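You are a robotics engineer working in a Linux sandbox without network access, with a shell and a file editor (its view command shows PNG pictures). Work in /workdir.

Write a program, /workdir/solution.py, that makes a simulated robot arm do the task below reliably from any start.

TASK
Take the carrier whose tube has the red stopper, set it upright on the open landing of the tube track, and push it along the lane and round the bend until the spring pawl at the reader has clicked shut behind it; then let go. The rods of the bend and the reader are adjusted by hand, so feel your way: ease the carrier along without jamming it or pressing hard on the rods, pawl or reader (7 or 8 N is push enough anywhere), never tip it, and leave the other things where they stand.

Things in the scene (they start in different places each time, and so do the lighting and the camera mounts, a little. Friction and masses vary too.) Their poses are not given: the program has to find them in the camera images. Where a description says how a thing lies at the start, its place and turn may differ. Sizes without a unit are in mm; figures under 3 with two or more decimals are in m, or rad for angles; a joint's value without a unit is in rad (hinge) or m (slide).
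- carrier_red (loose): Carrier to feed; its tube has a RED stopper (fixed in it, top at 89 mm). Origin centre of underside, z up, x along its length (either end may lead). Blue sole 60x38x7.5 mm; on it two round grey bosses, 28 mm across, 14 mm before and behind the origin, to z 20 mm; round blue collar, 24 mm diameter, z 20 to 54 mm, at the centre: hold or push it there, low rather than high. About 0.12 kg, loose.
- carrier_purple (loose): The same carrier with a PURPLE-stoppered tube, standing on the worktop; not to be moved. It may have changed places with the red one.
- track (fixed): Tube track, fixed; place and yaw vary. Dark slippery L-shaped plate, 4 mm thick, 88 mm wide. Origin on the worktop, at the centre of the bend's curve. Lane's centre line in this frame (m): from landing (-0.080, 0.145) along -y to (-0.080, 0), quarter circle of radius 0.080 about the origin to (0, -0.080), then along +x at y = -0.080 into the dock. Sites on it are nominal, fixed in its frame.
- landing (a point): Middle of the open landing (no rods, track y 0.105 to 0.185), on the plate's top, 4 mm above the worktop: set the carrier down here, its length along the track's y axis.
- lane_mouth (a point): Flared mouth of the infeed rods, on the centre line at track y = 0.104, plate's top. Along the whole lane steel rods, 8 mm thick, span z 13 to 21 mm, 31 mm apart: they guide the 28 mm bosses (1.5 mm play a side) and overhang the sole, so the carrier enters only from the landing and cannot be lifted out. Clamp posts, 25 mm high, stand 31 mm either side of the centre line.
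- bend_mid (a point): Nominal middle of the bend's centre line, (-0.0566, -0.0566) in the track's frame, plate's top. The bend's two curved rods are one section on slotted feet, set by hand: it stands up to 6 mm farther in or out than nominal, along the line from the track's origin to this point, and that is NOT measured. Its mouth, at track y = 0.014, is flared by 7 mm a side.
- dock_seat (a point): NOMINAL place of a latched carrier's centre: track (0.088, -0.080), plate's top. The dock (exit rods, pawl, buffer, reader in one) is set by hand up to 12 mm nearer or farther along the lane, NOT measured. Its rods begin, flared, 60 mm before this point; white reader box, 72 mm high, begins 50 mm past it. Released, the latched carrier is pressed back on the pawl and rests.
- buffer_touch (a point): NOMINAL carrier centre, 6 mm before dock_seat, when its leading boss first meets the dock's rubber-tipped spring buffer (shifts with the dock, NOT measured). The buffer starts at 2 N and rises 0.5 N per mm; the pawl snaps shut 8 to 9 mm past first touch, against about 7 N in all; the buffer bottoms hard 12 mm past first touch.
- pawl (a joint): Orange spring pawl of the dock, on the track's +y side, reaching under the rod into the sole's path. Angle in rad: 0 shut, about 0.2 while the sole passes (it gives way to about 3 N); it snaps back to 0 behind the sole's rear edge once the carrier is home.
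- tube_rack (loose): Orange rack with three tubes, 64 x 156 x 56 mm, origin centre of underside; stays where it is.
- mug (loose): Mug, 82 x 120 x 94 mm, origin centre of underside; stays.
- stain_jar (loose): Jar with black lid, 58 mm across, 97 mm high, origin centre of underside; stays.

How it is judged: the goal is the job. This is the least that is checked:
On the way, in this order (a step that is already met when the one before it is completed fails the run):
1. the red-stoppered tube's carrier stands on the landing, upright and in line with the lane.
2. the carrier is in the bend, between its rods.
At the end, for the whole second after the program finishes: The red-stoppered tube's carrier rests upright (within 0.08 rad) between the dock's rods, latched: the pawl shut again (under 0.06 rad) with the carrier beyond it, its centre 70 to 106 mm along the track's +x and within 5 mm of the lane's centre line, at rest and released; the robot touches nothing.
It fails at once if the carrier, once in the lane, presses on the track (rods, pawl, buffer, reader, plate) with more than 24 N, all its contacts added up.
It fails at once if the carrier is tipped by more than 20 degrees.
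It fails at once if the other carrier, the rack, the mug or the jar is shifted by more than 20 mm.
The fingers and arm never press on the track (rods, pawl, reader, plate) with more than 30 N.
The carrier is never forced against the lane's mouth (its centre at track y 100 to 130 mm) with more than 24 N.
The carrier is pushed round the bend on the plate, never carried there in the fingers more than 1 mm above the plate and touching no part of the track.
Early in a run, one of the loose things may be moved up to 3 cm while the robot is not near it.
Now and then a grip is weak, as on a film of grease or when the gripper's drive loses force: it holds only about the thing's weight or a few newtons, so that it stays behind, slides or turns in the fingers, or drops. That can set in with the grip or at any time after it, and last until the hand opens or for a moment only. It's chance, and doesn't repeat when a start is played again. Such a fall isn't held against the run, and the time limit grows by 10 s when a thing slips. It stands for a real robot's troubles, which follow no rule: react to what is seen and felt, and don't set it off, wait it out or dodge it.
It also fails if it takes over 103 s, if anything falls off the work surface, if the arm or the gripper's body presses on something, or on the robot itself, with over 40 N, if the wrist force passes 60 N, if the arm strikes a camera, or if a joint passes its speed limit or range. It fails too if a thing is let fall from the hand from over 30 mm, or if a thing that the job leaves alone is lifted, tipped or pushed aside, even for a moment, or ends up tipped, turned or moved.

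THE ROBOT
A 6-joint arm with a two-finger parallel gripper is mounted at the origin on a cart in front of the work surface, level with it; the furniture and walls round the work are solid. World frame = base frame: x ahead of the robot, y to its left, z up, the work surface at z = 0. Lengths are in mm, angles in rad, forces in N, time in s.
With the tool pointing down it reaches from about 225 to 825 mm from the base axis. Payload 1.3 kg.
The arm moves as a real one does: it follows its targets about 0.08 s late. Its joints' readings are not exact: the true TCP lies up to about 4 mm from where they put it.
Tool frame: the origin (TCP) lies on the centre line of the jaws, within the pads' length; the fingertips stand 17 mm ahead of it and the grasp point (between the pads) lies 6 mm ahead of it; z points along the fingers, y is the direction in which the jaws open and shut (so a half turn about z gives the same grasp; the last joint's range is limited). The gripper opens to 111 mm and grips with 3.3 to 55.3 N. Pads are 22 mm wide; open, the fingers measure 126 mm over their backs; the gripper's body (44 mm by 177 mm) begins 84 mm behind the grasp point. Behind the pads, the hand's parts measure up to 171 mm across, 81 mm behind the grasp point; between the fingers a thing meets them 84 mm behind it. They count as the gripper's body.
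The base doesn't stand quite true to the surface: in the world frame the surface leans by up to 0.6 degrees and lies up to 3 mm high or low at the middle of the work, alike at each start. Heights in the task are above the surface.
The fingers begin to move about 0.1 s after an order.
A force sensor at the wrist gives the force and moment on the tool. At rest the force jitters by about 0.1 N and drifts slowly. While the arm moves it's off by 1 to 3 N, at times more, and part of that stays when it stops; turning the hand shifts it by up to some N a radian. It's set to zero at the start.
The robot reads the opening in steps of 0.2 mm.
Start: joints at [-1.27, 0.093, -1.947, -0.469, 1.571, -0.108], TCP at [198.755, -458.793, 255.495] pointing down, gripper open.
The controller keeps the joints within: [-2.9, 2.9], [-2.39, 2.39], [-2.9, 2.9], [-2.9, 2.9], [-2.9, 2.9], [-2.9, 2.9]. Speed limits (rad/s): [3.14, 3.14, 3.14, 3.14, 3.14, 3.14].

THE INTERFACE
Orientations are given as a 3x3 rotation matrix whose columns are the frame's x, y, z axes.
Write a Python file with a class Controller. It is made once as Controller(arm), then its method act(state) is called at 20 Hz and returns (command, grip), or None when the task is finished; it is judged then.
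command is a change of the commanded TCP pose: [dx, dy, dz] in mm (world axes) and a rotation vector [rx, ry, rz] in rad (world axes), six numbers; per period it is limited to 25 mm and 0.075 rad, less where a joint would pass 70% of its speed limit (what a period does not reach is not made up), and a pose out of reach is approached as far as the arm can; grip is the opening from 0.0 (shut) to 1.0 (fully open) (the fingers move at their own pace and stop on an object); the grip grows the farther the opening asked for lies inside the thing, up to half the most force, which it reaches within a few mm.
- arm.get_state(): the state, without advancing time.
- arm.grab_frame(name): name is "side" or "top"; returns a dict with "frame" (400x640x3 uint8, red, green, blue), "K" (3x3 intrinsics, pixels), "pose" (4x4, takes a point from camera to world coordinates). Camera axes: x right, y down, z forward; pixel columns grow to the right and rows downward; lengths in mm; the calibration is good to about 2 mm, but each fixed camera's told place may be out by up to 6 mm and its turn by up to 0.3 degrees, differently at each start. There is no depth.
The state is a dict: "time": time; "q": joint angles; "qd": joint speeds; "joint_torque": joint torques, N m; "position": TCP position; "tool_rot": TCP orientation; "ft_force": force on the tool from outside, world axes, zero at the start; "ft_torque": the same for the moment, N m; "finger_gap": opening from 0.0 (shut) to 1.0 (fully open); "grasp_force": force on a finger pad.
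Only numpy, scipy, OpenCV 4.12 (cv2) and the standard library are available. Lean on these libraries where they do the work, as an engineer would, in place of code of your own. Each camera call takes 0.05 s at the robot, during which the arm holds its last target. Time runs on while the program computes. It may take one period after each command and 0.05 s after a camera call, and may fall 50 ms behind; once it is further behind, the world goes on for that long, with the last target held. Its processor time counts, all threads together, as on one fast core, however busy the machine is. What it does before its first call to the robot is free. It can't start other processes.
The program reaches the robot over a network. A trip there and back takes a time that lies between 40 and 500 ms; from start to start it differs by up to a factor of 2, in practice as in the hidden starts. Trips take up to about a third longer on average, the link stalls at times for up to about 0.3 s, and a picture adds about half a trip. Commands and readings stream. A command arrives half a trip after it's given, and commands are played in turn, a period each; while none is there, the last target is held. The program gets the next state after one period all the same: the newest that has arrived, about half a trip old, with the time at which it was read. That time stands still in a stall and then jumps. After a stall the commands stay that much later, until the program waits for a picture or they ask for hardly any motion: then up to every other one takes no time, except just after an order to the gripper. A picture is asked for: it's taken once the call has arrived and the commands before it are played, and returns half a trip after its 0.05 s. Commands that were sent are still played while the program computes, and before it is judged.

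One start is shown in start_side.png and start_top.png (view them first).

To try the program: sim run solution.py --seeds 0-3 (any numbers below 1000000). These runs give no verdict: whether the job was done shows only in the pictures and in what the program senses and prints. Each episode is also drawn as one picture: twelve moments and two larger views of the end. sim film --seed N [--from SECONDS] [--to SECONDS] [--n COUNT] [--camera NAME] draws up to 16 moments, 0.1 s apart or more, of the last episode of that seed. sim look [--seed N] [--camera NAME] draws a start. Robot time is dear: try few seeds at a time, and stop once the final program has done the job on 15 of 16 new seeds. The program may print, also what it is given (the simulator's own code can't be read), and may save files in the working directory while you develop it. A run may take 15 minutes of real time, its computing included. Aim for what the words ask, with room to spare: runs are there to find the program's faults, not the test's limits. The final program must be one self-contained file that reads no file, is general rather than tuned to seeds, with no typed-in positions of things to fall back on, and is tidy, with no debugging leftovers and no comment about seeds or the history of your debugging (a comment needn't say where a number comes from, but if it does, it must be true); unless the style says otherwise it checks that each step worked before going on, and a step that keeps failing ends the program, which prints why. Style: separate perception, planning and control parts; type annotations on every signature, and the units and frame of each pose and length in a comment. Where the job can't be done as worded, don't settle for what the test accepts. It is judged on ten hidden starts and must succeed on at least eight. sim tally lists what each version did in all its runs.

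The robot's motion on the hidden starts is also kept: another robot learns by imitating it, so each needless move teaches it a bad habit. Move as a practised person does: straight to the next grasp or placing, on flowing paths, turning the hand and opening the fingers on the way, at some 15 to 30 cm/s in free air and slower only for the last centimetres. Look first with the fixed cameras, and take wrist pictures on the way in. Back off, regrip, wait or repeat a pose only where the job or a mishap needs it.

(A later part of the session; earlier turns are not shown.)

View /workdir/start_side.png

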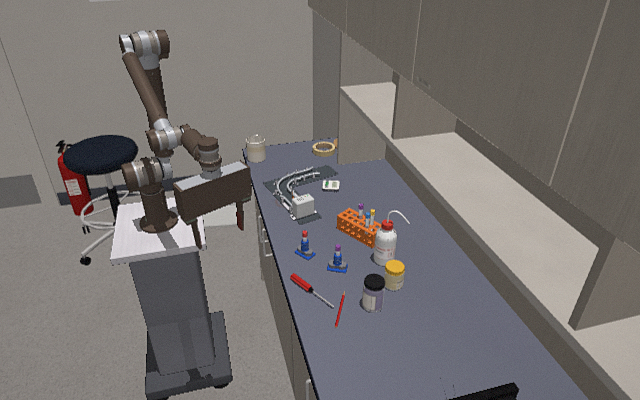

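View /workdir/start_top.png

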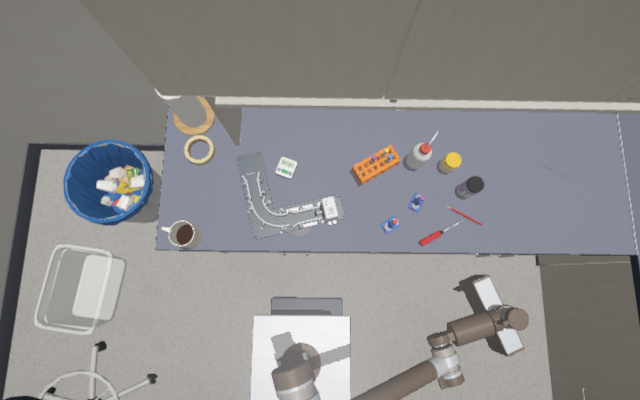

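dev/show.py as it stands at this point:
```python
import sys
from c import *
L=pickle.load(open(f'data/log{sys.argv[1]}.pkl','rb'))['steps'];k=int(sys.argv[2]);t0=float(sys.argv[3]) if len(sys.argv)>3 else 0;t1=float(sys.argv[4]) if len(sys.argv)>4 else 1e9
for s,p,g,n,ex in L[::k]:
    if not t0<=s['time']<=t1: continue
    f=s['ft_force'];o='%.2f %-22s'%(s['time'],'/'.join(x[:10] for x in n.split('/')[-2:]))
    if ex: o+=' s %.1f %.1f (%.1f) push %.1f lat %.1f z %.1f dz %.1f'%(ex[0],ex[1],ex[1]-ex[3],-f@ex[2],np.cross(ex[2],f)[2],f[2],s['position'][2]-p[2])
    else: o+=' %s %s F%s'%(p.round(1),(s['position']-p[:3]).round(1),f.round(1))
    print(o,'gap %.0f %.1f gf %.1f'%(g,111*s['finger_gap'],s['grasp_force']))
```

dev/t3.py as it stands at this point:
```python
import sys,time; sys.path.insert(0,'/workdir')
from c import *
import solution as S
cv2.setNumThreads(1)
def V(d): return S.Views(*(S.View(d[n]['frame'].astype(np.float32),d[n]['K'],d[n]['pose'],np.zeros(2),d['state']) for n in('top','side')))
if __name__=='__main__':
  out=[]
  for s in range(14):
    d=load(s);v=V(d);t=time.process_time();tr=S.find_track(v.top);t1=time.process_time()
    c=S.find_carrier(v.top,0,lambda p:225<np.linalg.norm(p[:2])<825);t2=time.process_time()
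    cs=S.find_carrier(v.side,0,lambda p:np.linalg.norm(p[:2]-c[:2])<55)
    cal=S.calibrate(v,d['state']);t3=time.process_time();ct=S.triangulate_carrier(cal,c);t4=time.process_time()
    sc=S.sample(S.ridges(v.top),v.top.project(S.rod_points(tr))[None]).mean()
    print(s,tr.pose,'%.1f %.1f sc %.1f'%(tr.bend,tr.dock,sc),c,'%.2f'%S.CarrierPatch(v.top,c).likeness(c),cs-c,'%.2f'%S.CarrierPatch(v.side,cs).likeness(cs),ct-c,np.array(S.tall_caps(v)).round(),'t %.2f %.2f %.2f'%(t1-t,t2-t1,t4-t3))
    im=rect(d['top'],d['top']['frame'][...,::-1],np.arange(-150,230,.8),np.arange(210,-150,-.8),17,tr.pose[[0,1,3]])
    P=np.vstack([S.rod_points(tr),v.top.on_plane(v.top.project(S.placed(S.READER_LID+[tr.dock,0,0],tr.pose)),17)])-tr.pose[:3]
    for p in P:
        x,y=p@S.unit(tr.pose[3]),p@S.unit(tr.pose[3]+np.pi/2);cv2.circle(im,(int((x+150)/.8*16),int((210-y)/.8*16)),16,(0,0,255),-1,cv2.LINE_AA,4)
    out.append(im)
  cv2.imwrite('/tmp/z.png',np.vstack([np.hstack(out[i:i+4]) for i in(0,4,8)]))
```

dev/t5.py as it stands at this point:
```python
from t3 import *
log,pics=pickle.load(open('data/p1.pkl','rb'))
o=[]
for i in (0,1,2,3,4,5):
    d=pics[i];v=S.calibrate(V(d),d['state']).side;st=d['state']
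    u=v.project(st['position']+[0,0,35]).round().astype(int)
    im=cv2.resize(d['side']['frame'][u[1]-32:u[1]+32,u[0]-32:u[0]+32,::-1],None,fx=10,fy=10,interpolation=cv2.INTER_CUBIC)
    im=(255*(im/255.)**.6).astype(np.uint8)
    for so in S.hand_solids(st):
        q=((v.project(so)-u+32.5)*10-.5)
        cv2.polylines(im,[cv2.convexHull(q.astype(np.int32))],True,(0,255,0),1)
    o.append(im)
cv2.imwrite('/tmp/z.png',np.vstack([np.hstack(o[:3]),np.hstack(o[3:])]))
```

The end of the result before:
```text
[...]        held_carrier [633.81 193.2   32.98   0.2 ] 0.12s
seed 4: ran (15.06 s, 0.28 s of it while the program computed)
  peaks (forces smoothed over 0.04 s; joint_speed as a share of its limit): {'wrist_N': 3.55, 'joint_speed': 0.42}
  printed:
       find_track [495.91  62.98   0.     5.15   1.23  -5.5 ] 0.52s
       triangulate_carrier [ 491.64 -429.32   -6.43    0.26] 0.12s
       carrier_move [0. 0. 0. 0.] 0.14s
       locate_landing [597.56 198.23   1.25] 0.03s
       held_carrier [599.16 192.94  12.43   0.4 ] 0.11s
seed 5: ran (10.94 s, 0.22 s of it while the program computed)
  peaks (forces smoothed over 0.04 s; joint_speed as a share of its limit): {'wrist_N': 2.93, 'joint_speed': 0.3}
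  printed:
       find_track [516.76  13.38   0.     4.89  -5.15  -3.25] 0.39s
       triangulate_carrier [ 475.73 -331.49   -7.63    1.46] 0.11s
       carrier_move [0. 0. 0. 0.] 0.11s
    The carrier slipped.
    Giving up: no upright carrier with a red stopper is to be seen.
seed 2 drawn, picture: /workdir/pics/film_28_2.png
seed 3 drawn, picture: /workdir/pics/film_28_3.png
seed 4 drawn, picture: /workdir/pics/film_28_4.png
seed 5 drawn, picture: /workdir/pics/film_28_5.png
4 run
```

```bash
cd /workdir; sim film --seed 5 --from 4.5 --to 10.9 --n 8 --camera top; sim film --seed 3 --from 3.8 --to 9 --n 12 --camera side; cd dev; python3 show.py 3 2 3.8 9; python3 show.py 5 3 4.5 11;python3 show.py 4 3 4.5 11
```

View /workdir/pics/film_28_5.png

```text
picture: /workdir/pics/part_0_5.png
picture: /workdir/pics/part_1_3.png
3.80 grasp/hold             [ 457.4 -315.4   35.1    0.1] [ 0.2 -1.1  0.7] F[-0.3  0.2 -0.2] gap 0 46.0 gf 0.0
3.90 grasp/hold             [ 457.4 -315.4   35.1    0.1] [ 0.3 -0.7  0.6] F[-0.4  0.1 -0. ] gap 0 41.6 gf 0.0
4.00 grasp/hold             [ 457.4 -315.4   35.1    0.1] [ 0.4 -0.   0.4] F[ 0.5  0.4 -0.4] gap 0 27.4 gf 0.1
4.10 carry_and_/follow      [ 457.4 -315.4   36.1    0.1] [ 0.3 -0.2 -0.6] F[-0.7  0.1  0.2] gap 0 23.4 gf 27.6
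4.20 carry_and_/follow      [ 457.4 -315.4   42.4    0.1] [ 0.3 -0.2 -6.9] F[-0.3 -0.2  0.1] gap 0 23.4 gf 27.6
4.30 carry_and_/follow      [ 457.4 -315.4   56.1    0.1] [  0.3  -0.2 -20.6] F[-0.5  0.   0.2] gap 0 23.4 gf 27.6
4.40 carry_and_/follow      [ 457.4 -315.4   75.1    0.1] [ -2.1   1.7 -39.4] F[-0.5 -0.1 -2.5] gap 0 23.4 gf 27.6
4.49 carry_and_/follow      [ 457.4 -315.4   95.1    0.1] [ -3.6   3.1 -50.4] F[-0.2  0.4 -2. ] gap 0 23.4 gf 27.6
4.60 carry_and_/follow      [ 457.5 -315.2  115.1    0.1] [ -4.6   3.6 -51.9] F[-0.9  0.8 -0.6] gap 0 24.3 gf 0.0
4.70 carry_and_/follow      [ 459.1 -310.5  133.2    0.1] [ -5.2  -2.6 -48.5] F[0.2 0.2 1.2] gap 0 24.6 gf 0.0
4.79 carry_and_/follow      [ 463.9 -296.5  145.1    0.1] [-11.4 -18.  -42.3] F[-0.1 -0.4 -1. ] gap 0 24.6 gf 0.0
4.90 carry_and_/follow      [ 468.6 -283.   148.7    0.1] [-15.6 -30.2 -25.4] F[-1.   0.4 -0.6] gap 0 13.5 gf 0.0
5.00 carry_and_/follow      [ 469.7 -279.9  149.1    0.1] [-13.6 -24.1 -12.2] F[-0.4 -1.  -0.1] gap 0 2.2 gf 0.0
5.10 carry_and_/hold        [ 469.7 -279.9  149.1    0.1] [-3.8 -5.4 -4.9] F[-0.9 -1.6 -0. ] gap 0 0.5 gf 0.0
5.19 carry_and_/hold        [ 469.7 -279.9  149.1    0.1] [ 1.2  3.2 -2.3] F[0.2 1.4 0.2] gap 0 0.5 gf 0.0
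5.30 carry_and_/hold        [ 469.7 -279.9  149.1    0.1] [-1.7 -0.8 -2. ] F[-0.2 -0.1 -0.8] gap 0 0.5 gf 0.0
5.40 carry_and_/hold        [ 469.7 -279.9  149.1    0.1] [-1.2 -0.5 -1.6] F[-0.4 -0.2 -0.1] gap 0 0.5 gf 0.0
5.50 move/follow            [ 468.9 -282.7  147.3    0.1] [-0.3  2.5  0.6] F[-0.5 -0.3 -0.5] gap 46 0.5 gf 0.0
5.60 move/follow            [ 465.1 -296.   138.2    0.1] [ 3.7 16.2  9.9] F[-0.3 -0.2 -0.3] gap 46 0.5 gf 0.0
5.70 move/follow            [ 460.5 -312.7  127.     0.1] [ 8.7 33.5 21.2] F[-0.9  0.6 -0.2] gap 46 4.8 gf 0.0
5.80 move/follow            [ 458.5 -319.8  122.2    0.1] [11.6 31.5 22.6] F[0.  1.1 0.4] gap 46 19.0 gf 0.0
5.90 look_at_ha/hold        [ 458.4 -320.   122.     0.1] [ 2.5 11.1  9.5] F[-2.6 -0.2 -0.9] gap 46 34.7 gf 0.0
6.00 look_at_ha/hold        [ 458.4 -320.   122.     0.1] [-4.9 -4.   1.7] F[-5.  -4.7 -1.6] gap 46 44.5 gf 0.0
6.56 grasp/follow           [ 455.4 -320.2  121.7    0.1] [ 1.8 -1.8  0.5] F[-0.5  0.1  0. ] gap 46 46.0 gf 0.0
6.66 grasp/follow           [ 447.3 -320.7  118.4    0.2] [10.8 -0.1  3.7] F[-0.5  0.7 -0.2] gap 46 46.0 gf 0.0
6.76 grasp/follow           [ 445.7 -320.7  109.6    0.2] [13.6  0.5 13.1] F[0.7 0.2 0.3] gap 46 46.0 gf 0.0
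6.86 grasp/follow           [ 445.7 -320.7   96.1    0.2] [ 8.3  1.  22.3] F[-0.6  0.8 -1.5] gap 46 46.0 gf 0.0
6.96 grasp/follow           [ 445.7 -320.7   81.1    0.2] [ 3.5 -4.1 33.6] F[-0.1  0.3  1.3] gap 46 46.0 gf 0.0
7.06 grasp/follow           [ 445.7 -320.7   66.1    0.2] [ 0.7 -6.1 35.8] F[-0.1 -0.4  0.1] gap 46 46.0 gf 0.0
7.15 grasp/follow           [ 445.7 -320.7   51.6    0.2] [ 2.5 -3.9 36.8] F[ 0.9  0.1 -1.5] gap 46 46.0 gf 0.0
7.26 grasp/follow           [ 445.7 -320.7   40.5    0.2] [ 2.9 -3.1 31.4] F[-0.5 -0.2 -0.7] gap 46 46.0 gf 0.0
7.32 grasp/follow           [ 445.7 -320.7   35.     0.2] [ 3.6 -2.2 28.2] F[-1.  -0.4 -0.2] gap 46 46.0 gf 0.0
7.46 grasp/follow           [ 445.7 -320.7   33.9    0.2] [ 4.8  0.7 11.1] F[ 0.4  0.7 -1.1] gap 46 46.0 gf 0.0
7.56 grasp/hold             [ 445.7 -320.7   33.8    0.2] [ 3.8 -0.9  7.3] F[ 0.5 -1.   0.4] gap 0 46.0 gf 0.0
7.66 grasp/hold             [ 445.7 -320.7   33.8    0.2] [2.2 0.5 1.8] F[-1.  -0.3 -1. ] gap 0 46.0 gf 0.0
7.76 grasp/hold             [ 445.7 -320.7   33.8    0.2] [1.7 0.1 1. ] F[-0.6 -0.1 -0. ] gap 0 46.0 gf 0.0
7.86 grasp/hold             [ 445.7 -320.7   33.8    0.2] [ 1.  -0.   0.7] F[-0.6 -0.2 -0.2] gap 0 36.1 gf 0.0
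7.96 carry_and_/follow      [ 445.7 -320.7   34.     0.2] [0.7 0.  0.4] F[-0.6 -0.  -0.3] gap 0 23.4 gf 27.6
8.06 carry_and_/follow      [ 445.7 -320.7   37.1    0.2] [ 0.6 -0.  -2.7] F[-0.1  0.   0.1] gap 0 23.4 gf 27.6
8.16 carry_and_/follow      [ 445.7 -320.7   47.1    0.2] [  0.6  -0.1 -12.7] F[-0.2  0.1 -0.2] gap 0 23.4 gf 27.6
8.25 carry_and_/follow      [ 445.7 -320.7   64.     0.2] [  0.5  -0.1 -29.6] F[ 0.3 -0.1  0.5] gap 0 23.4 gf 27.6
8.35 carry_and_/follow      [ 445.7 -320.7   83.8    0.2] [ -3.2   2.2 -47.5] F[-0.3 -0.1 -3.4] gap 0 23.4 gf 27.6
8.46 carry_and_/follow      [ 445.7 -320.7  103.8    0.2] [ -4.3   3.5 -52.3] F[-0.5  0.  -1.8] gap 0 23.4 gf 27.6
8.56 carry_and_/follow      [ 446.3 -319.1  123.4    0.2] [ -5.4   2.3 -53.5] F[ 0.7 -0.1 -2.4] gap 0 23.4 gf 27.6
8.66 carry_and_/follow      [ 449.6 -310.2  138.8    0.2] [ -8.   -7.  -48.5] F[-0.4  0.8 -1.6] gap 0 23.4 gf 27.6
8.76 carry_and_/follow      [ 456.4 -291.4  146.9    0.2] [-15.  -25.7 -36.9] F[-0.5  0.  -2. ] gap 0 23.4 gf 27.6
8.86 carry_and_/follow      [ 465.6 -266.2  148.8    0.2] [-24.5 -49.4 -21.5] F[-0.6 -0.5 -1.7] gap 0 23.4 gf 27.6
8.96 carry_and_/follow      [ 475.2 -239.9  148.8    0.2] [-30.1 -64.2 -10.7] F[ 0.4 -0.8 -2.1] gap 0 23.4 gf 27.6
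4.55 carry_and_/follow      [ 475.7 -331.5   38.1   -1.7] [-0.6 -1.3 -3. ] F[ 0.7 -0.3  0. ] gap 0 23.4 gf 27.7
4.71 carry_and_/follow      [ 475.7 -331.5   55.9   -1.7] [ -0.6  -1.3 -20.7] F[ 0.8 -0.4  0.2] gap 0 23.4 gf 27.7
4.85 carry_and_/follow      [ 475.7 -331.5   84.9   -1.7] [ -1.4  -0.2 -49.6] F[ 0.4  0.  -1. ] gap 0 23.4 gf 27.7
5.00 carry_and_/follow      [ 475.8 -331.2  114.9   -1.7] [ -3.6   3.5 -65.3] F[-0.4  0.5 -2.6] gap 0 23.4 gf 27.7
5.16 carry_and_/follow      [ 479.8 -321.   139.9   -1.6] [ -8.1  -6.5 -60.5] F[ 2.5 -0.2 -0.6] gap 0 23.4 gf 27.6
5.30 carry_and_/follow      [ 491.5 -290.2  149.4   -1.5] [-19.4 -37.2 -41.7] F[ 1.3 -1.2 -2.7] gap 0 23.4 gf 27.7
5.46 carry_and_/follow      [ 506.5 -251.1  149.9   -1.4] [-34.4 -72.3 -16.2] F[-1.3 -2.4 -2.3] gap 0 23.4 gf 27.6
5.61 carry_and_/follow      [ 521.6 -211.9  149.9   -1.2] [-31.7 -79.2  -4.3] F[ 1.7 -0.2 -1.8] gap 0 23.4 gf 27.6
5.75 carry_and_/follow      [ 536.6 -172.7  149.9   -1. ] [-32.7 -80.6  -4.8] F[ 0.6  1.7 -1.3] gap 0 23.4 gf 27.6
5.91 carry_and_/follow      [ 551.6 -133.4  149.9   -0.9] [-31.  -76.5  -5.1] F[-1.  -0.1  0. ] gap 0 23.4 gf 27.6
6.05 carry_and_/follow      [566.6 -94.2 149.9  -0.7] [-30.9 -75.9  -4.4] F[ 3.2 -1.1  0.2] gap 0 24.6 gf 0.0
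6.21 carry_and_/follow      [581.7 -55.  149.9  -0.5] [-31.7 -73.3  -1.9] F[-0.3 -0.9  0.3] gap 0 24.6 gf 0.0
6.34 carry_and_/follow      [596.7 -15.8 149.9  -0.4] [-33.5 -78.4  -0.8] F[ 0.2 -1.1 -0.6] gap 0 24.6 gf 0.0
6.51 carry_and_/follow      [611.7  23.5 149.   -0.2] [-31.6 -73.    0.2] F[ 1.6 -1.7 -1. ] gap 0 24.6 gf 0.0
6.65 carry_and_/follow      [625.5  59.4 140.7  -0.1] [-31.3 -72.1   8.5] F[1.6 0.6 1.3] gap 0 17.1 gf 0.0
6.81 carry_and_/follow      [629.2  69.2 136.6  -0. ] [-18.8 -40.8  11.4] F[-1.1 -0.2  0.4] gap 0 1.0 gf 0.0
6.96 carry_and_/hold        [629.2  69.2 136.6  -0. ] [-7.  -6.3  2.6] F[ 0.5  0.4 -1.3] gap 0 0.5 gf 0.0
7.11 carry_and_/hold        [629.2  69.2 136.6  -0. ] [-3.4  1.2 -1.2] F[-0.7 -0.7 -0.2] gap 0 0.5 gf 0.0
7.26 look_afres/follow      [629.1  69.2 136.8  -0. ] [-1.2 -0.  -0.2] F[-0.4 -1.2  0. ] gap 46 0.5 gf 0.0
7.40 look_afres/follow      [619.1  68.1 145.8  -0. ] [ 9.3  2.3 -9.3] F[-0.2 -1.   0.2] gap 46 0.5 gf 0.0
7.55 look_afres/follow      [587.3  64.6 170.9  -0. ] [ 41.3   5.6 -34.3] F[-0.7 -0.7  0. ] gap 46 2.2 gf 0.0
7.71 look_afres/follow      [545.7  60.  193.8  -0. ] [ 72.7   8.7 -48.7] F[ 1.1 -1.5 -0.8] gap 46 24.1 gf 0.0
7.84 look_afres/follow      [504.   55.4 200.   -0. ] [ 86.8  10.9 -31.1] F[-0.5 -1.6 -0.5] gap 46 42.9 gf 0.0
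7.99 look_afres/follow      [462.2  50.8 200.   -0. ] [88.5 11.5 -6. ] F[ 0.9 -0.6  0.2] gap 46 46.0 gf 0.0
8.15 look_afres/follow      [420.5  46.2 200.   -0. ] [84.7 11.1  0.3] F[ 0.1 -1.9 -0.1] gap 46 46.0 gf 0.0
8.31 look_afres/follow      [378.7  41.7 200.   -0. ] [82.2 10.6  0.8] F[0.3 0.1 0.1] gap 46 46.0 gf 0.0
8.45 look_afres/follow      [337.3  37.1 200.   -0. ] [84.2 10.6  1.3] F[ 0.7 -0.  -0.6] gap 46 46.0 gf 0.0
8.61 look_afres/follow      [306.9  33.8 200.   -0. ] [71.6  8.8  2.8] F[0.2 0.8 0.9] gap 46 46.0 gf 0.0
8.75 look_afres/follow      [298.3  32.8 200.   -0. ] [41.4  5.4  3.2] F[ 1.3 -1.   0.4] gap 46 46.0 gf 0.0
8.90 look_afres/hold        [298.2  32.8 200.   -0. ] [12.5  2.1  3.5] F[-0.5 -0.6  0.5] gap 46 46.0 gf 0.0
4.63 carry_and_/follow      [ 491.6 -429.3   96.1    0.3] [ -0.2  -0.6 -59.6] F[ 1.9 -0.7  1.1] gap 0 23.4 gf 27.6
4.78 carry_and_/follow      [ 491.9 -427.6  125.6    0.3] [ -3.6   1.9 -82.2] F[ 1.4 -0.7 -0.9] gap 0 23.4 gf 27.6
4.94 carry_and_/follow      [ 495.1 -409.6  146.1    0.3] [ -7.3 -15.6 -73.5] F[ 0.5  0.1 -1.8] gap 0 23.4 gf 27.6
5.09 carry_and_/follow      [ 501.6 -372.1  151.1    0.3] [-13.5 -53.6 -48. ] F[ 1.3  1.3 -1.2] gap 0 23.4 gf 27.6
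5.24 carry_and_/follow      [ 508.8 -330.7  151.1    0.3] [-21.4 -90.4 -21. ] F[ 1.9  0.3 -2.4] gap 0 23.4 gf 27.6
5.39 carry_and_/follow      [ 516.  -289.3  151.1    0.3] [ -22.7 -107.6   -4.4] F[ 0.5 -1.1  0.4] gap 0 23.4 gf 27.6
5.54 carry_and_/follow      [ 523.2 -247.9  151.1    0.3] [ -21.  -103.9   -5.2] F[ 1.1 -0.5 -3. ] gap 0 23.4 gf 27.6
5.69 carry_and_/follow      [ 530.4 -206.6  151.1    0.3] [ -18.4 -100.6   -4.6] F[ 2.2 -0.9  0.6] gap 0 24.1 gf 0.1
5.83 carry_and_/follow      [ 537.6 -165.2  151.1    0.3] [ -20.  -105.3   -4.2] F[ 1.3 -1.   0.8] gap 0 22.6 gf 27.4
5.99 carry_and_/follow      [ 544.8 -123.8  151.1    0.3] [ -19.2 -101.9   -4.4] F[ 1.3 -0.9 -1. ] gap 0 22.6 gf 27.4
6.14 carry_and_/follow      [552.  -82.4 151.1   0.4] [ -18.5 -100.5   -4.1] F[ 2.   0.5 -2.7] gap 0 22.6 gf 27.4
6.29 carry_and_/follow      [559.2 -41.1 151.1   0.4] [ -18.8 -101.1   -4.1] F[ 0.1 -0.4 -0.6] gap 0 22.6 gf 27.4
6.44 carry_and_/follow      [566.4   0.3 151.1   0.4] [ -18.8 -101.1   -4. ] F[ 1.2 -0.4 -2.3] gap 0 22.6 gf 27.4
6.58 carry_and_/follow      [573.6  41.7 151.1   0.4] [ -20.2 -103.3   -4. ] F[ 1.   0.5 -1.6] gap 0 22.6 gf 27.4
6.74 carry_and_/follow      [580.8  83.1 150.8   0.4] [ -21.6 -100.9   -1.9] F[ 0.4  0.9 -1. ] gap 0 22.6 gf 27.4
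6.89 carry_and_/follow      [588.  124.5 144.2   0.4] [ -21.6 -101.2    5.8] F[ 1.8  1.1 -0.6] gap 0 22.6 gf 27.4
7.04 carry_and_/follow      [595.  164.3 125.8   0.4] [ -21.3 -100.    24.2] F[ 1.6 -0.3 -0.8] gap 0 22.6 gf 27.4
7.19 carry_and_/follow      [599.1 188.2 103.4   0.4] [-17.7 -82.8  44.5] F[ 1.5 -1.1 -0.9] gap 0 22.6 gf 27.4
7.34 carry_and_/follow      [599.9 192.4  83.8   0.4] [-12.3 -46.1  50.1] F[ 2.3  0.3 -0.3] gap 0 22.6 gf 27.4
7.49 carry_and_/follow      [599.9 192.4  75.6   0.4] [ -7.2 -12.8  36.7] F[0.9 0.7 0. ] gap 0 22.6 gf 27.4
7.64 look_at_ha/hold        [599.9 192.4  75.1   0.4] [-5.  -0.6 15.4] F[ 0.9  1.7 -1. ] gap 0 22.6 gf 27.4
7.79 move/follow            [599.8 192.5  74.9   0.4] [-0.8 -0.1  4.2] F[ 2.4 -0.4 -1.3] gap 0 22.6 gf 27.4
8.44 move/follow            [598.4 196.2  70.6   0.4] [ 1.5 -3.2  4.7] F[ 1.4  0.6 -0.9] gap 0 22.6 gf 27.4
8.58 move/follow            [597.6 198.2  68.3   0.4] [ 2.9 -5.1  6.2] F[ 1.1 -0.5 -1. ] gap 0 22.6 gf 27.4
8.74 carry_and_/feel_down   [597.6 198.2  67.3   0.4] [ 1.6 -3.8  2. ] F[ 0.7 -0.3 -0.4] gap 0 22.6 gf 27.4
8.89 carry_and_/feel_down   [597.6 198.2  65.6   0.4] [ 1.3 -1.2  3.5] F[ 0.9 -0.1  1.1] gap 0 22.6 gf 27.4
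9.04 open_to/hold           [597.6 198.2  72.    0.4] [ 1.5 -0.7 -3.8] F[ 0.3 -0.6  3.2] gap 46 22.6 gf 27.4
9.19 open_to/hold           [597.6 198.2  72.    0.4] [ 0.6 -0.7 -3.8] F[ 1.2 -0.3  3.8] gap 46 22.6 gf 27.4
9.34 feed/turn_into_        s -4.0 -4.6 (-351.8) push 0.9 lat 0.7 z 0.7 dz -4.7 gap 46 37.3 gf 0.0
9.49 feed/turn_into_        s -4.0 -8.8 (-356.0) push 1.2 lat 0.7 z 0.2 dz 6.7 gap 49 45.7 gf 0.0
9.64 feed/turn_into_        s -4.0 -10.2 (-357.4) push 1.7 lat 0.8 z 0.2 dz 16.2 gap 59 46.2 gf 0.0
9.78 feed/turn_into_        s -4.0 -13.4 (-360.5) push 1.2 lat 1.4 z 1.0 dz 12.2 gap 72 49.4 gf 0.0
9.94 feed/turn_into_        s -4.0 -13.6 (-360.7) push 1.7 lat 1.5 z 1.3 dz 6.0 gap 85 59.0 gf 0.0
10.09 feed/turn_into_        s -4.0 -10.5 (-357.7) push -0.4 lat 0.5 z -1.1 dz -0.7 gap 99 72.0 gf 0.0
10.23 feed/turn_into_        s -4.0 -9.8 (-357.0) push 1.7 lat -0.9 z 0.1 dz -0.7 gap 108 84.7 gf 0.0
10.38 feed/turn_into_        s -4.0 -8.4 (-355.5) push 1.1 lat 0.0 z -0.7 dz -0.7 gap 111 98.0 gf 0.0
10.54 feed/turn_into_        s -4.0 -6.4 (-353.6) push -0.4 lat 0.3 z -0.3 dz -0.7 gap 111 108.3 gf 0.0
10.69 feed/turn_into_        s -4.0 -4.9 (-352.1) push -0.5 lat 0.7 z 0.3 dz -0.6 gap 111 110.7 gf 0.0
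10.84 feed/turn_into_        s -4.0 -4.8 (-351.9) push 0.1 lat 0.6 z -0.1 dz -0.6 gap 111 111.0 gf 0.0
10.99 feed/push_to_bu        s -3.1 -4.8 (-352.0) push 0.8 lat -0.4 z 0.0 dz -0.1 gap 111 111.0 gf 0.0
```

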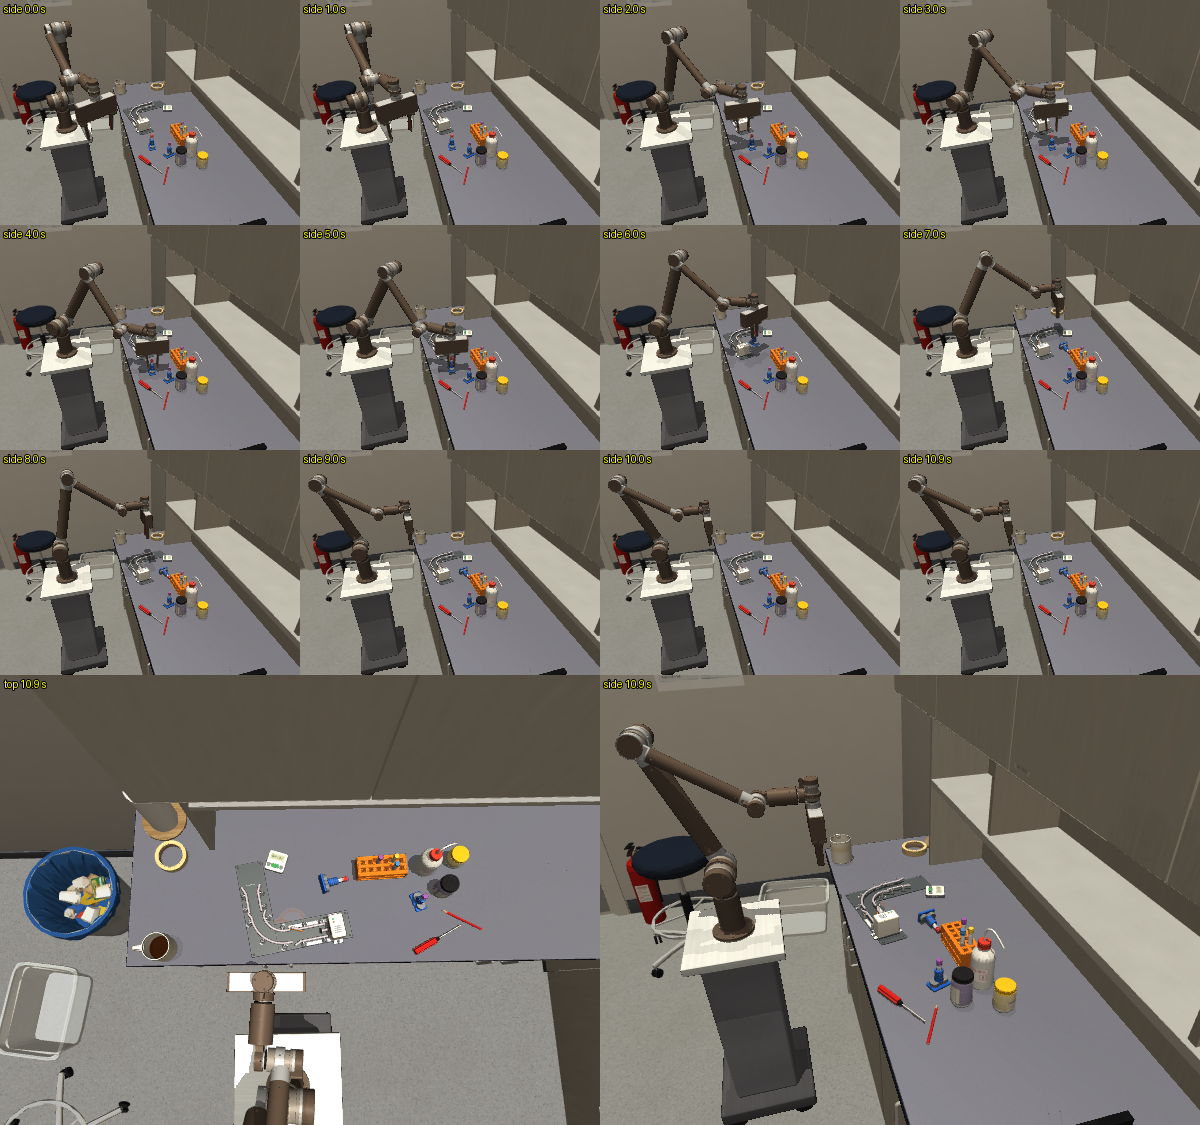

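```bash
cd /workdir/dev; cat > t7.py <<'E'
from t3 import *
import glob
ims=[]
for f in sys.argv[1:]:
    L=pickle.load(open(f'data/log{f}.pkl','rb'));P=[S.Views(*(S.View(*v) for v in c[1])) for c in L['calls']]
    if len(P)!=3 or len(L['calls'][0][1][0])<5: continue
    seen=S.find_carrier(P[0].top,0,lambda p:225<np.linalg.norm(p[:2])<825);o=f
    for v in P[1:]:
        st=v.side.state;eye=(v.side.pose[:3,3]-st['position'])@st['tool_rot']
        for w,e in zip(v,(S.back_plate_edges(),S.body_edges(eye))):
            E=S.from_tool(e,w.state);p,n=S.project_edges(w,E);o+=' %.1f'%S.edge_strength(S.gradients(w),(p+S.hand_shift(w,E))[None],n)[0]
    now=S.calibrate(P[1]);c=S.triangulate_carrier(S.calibrated_like(P[0],now),seen);h=S.hand_solids(now.side.state)
    new=S.find_carrier(now.side,c[2],lambda p:np.linalg.norm(p[:2]-c[:2])<55,h)
    old=S.fit_carrier([S.CarrierPatch(S.calibrated_like(P[0],now).side,c,h)],c,(0,0,1))
    n2=S.calibrate(P[2]);tr=S.find_track(P[0].top);st=n2.side.state;yaw=S.landing_yaw(tr)
    hc=S.held_carrier(n2.side,np.append(st['position']-[0,0,42.5],yaw))
    print(o,'hover like %.2f'%S.CarrierPatch(now.side,new,h).likeness(new),new-old,'held like %.2f'%S.CarrierPatch(n2.side,hc,S.hand_solids(st)).likeness(hc),hc-np.append(st['position'],yaw))
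    row=[]
    for v,p in((now.side,c),(n2.side,hc)):
        u=v.project(p[:3]+[0,0,40]).round().astype(int);row.append(cv2.resize(v.image[u[1]-26:u[1]+26,u[0]-24:u[0]+24,::-1].astype(np.uint8),None,fx=5,fy=5,interpolation=cv2.INTER_CUBIC))
    ims.append(np.vstack(row))
cv2.imwrite('/tmp/z.png',np.hstack(ims[:8]))
E
python3 t7.py 0 1 4 7 9 10 12 13
```

View /tmp/z.png

```text
0 3.6 5.1 6.1 4.8 hover like 0.93 [-0.011 -0.733  0.026  0.006] held like 0.89 [ -1.736   0.454 -42.917   0.049]
1 6.3 5.3 6.0 4.8 hover like 0.86 [-0.096  0.013  0.013  0.022] held like 0.91 [ -1.395   1.741 -41.326   0.039]
4 4.9 4.8 6.4 4.4 hover like 0.92 [ 0.027 -0.147 -0.018 -0.   ] held like 0.87 [ -0.73   -0.073 -63.061  -0.042]
7 6.4 5.2 6.5 4.7 hover like 0.91 [-0.198 -0.446 -0.027 -0.017] held like 0.86 [ -0.079   0.141 -41.7    -0.035]
9 6.9 5.9 6.8 4.7 hover like 0.90 [18.48   8.307 -0.103 -0.007] held like 0.85 [ -1.907  -1.331 -41.997   0.051]
10 4.0 4.3 5.5 4.2 hover like 0.85 [ 0.057 -0.509  0.    -0.015] held like 0.90 [ -0.083  -0.44  -41.541   0.012]
12 6.7 5.9 6.6 5.0 hover like 0.78 [-0.106 -0.359 -0.051  0.048] held like 0.92 [  0.028  -0.142 -41.351   0.002]
13 4.5 5.6 6.1 5.0 hover like 0.81 [ 15.165 -22.888  -0.016   0.087] held like 0.91 [  0.458   0.62  -41.609  -0.022]
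```

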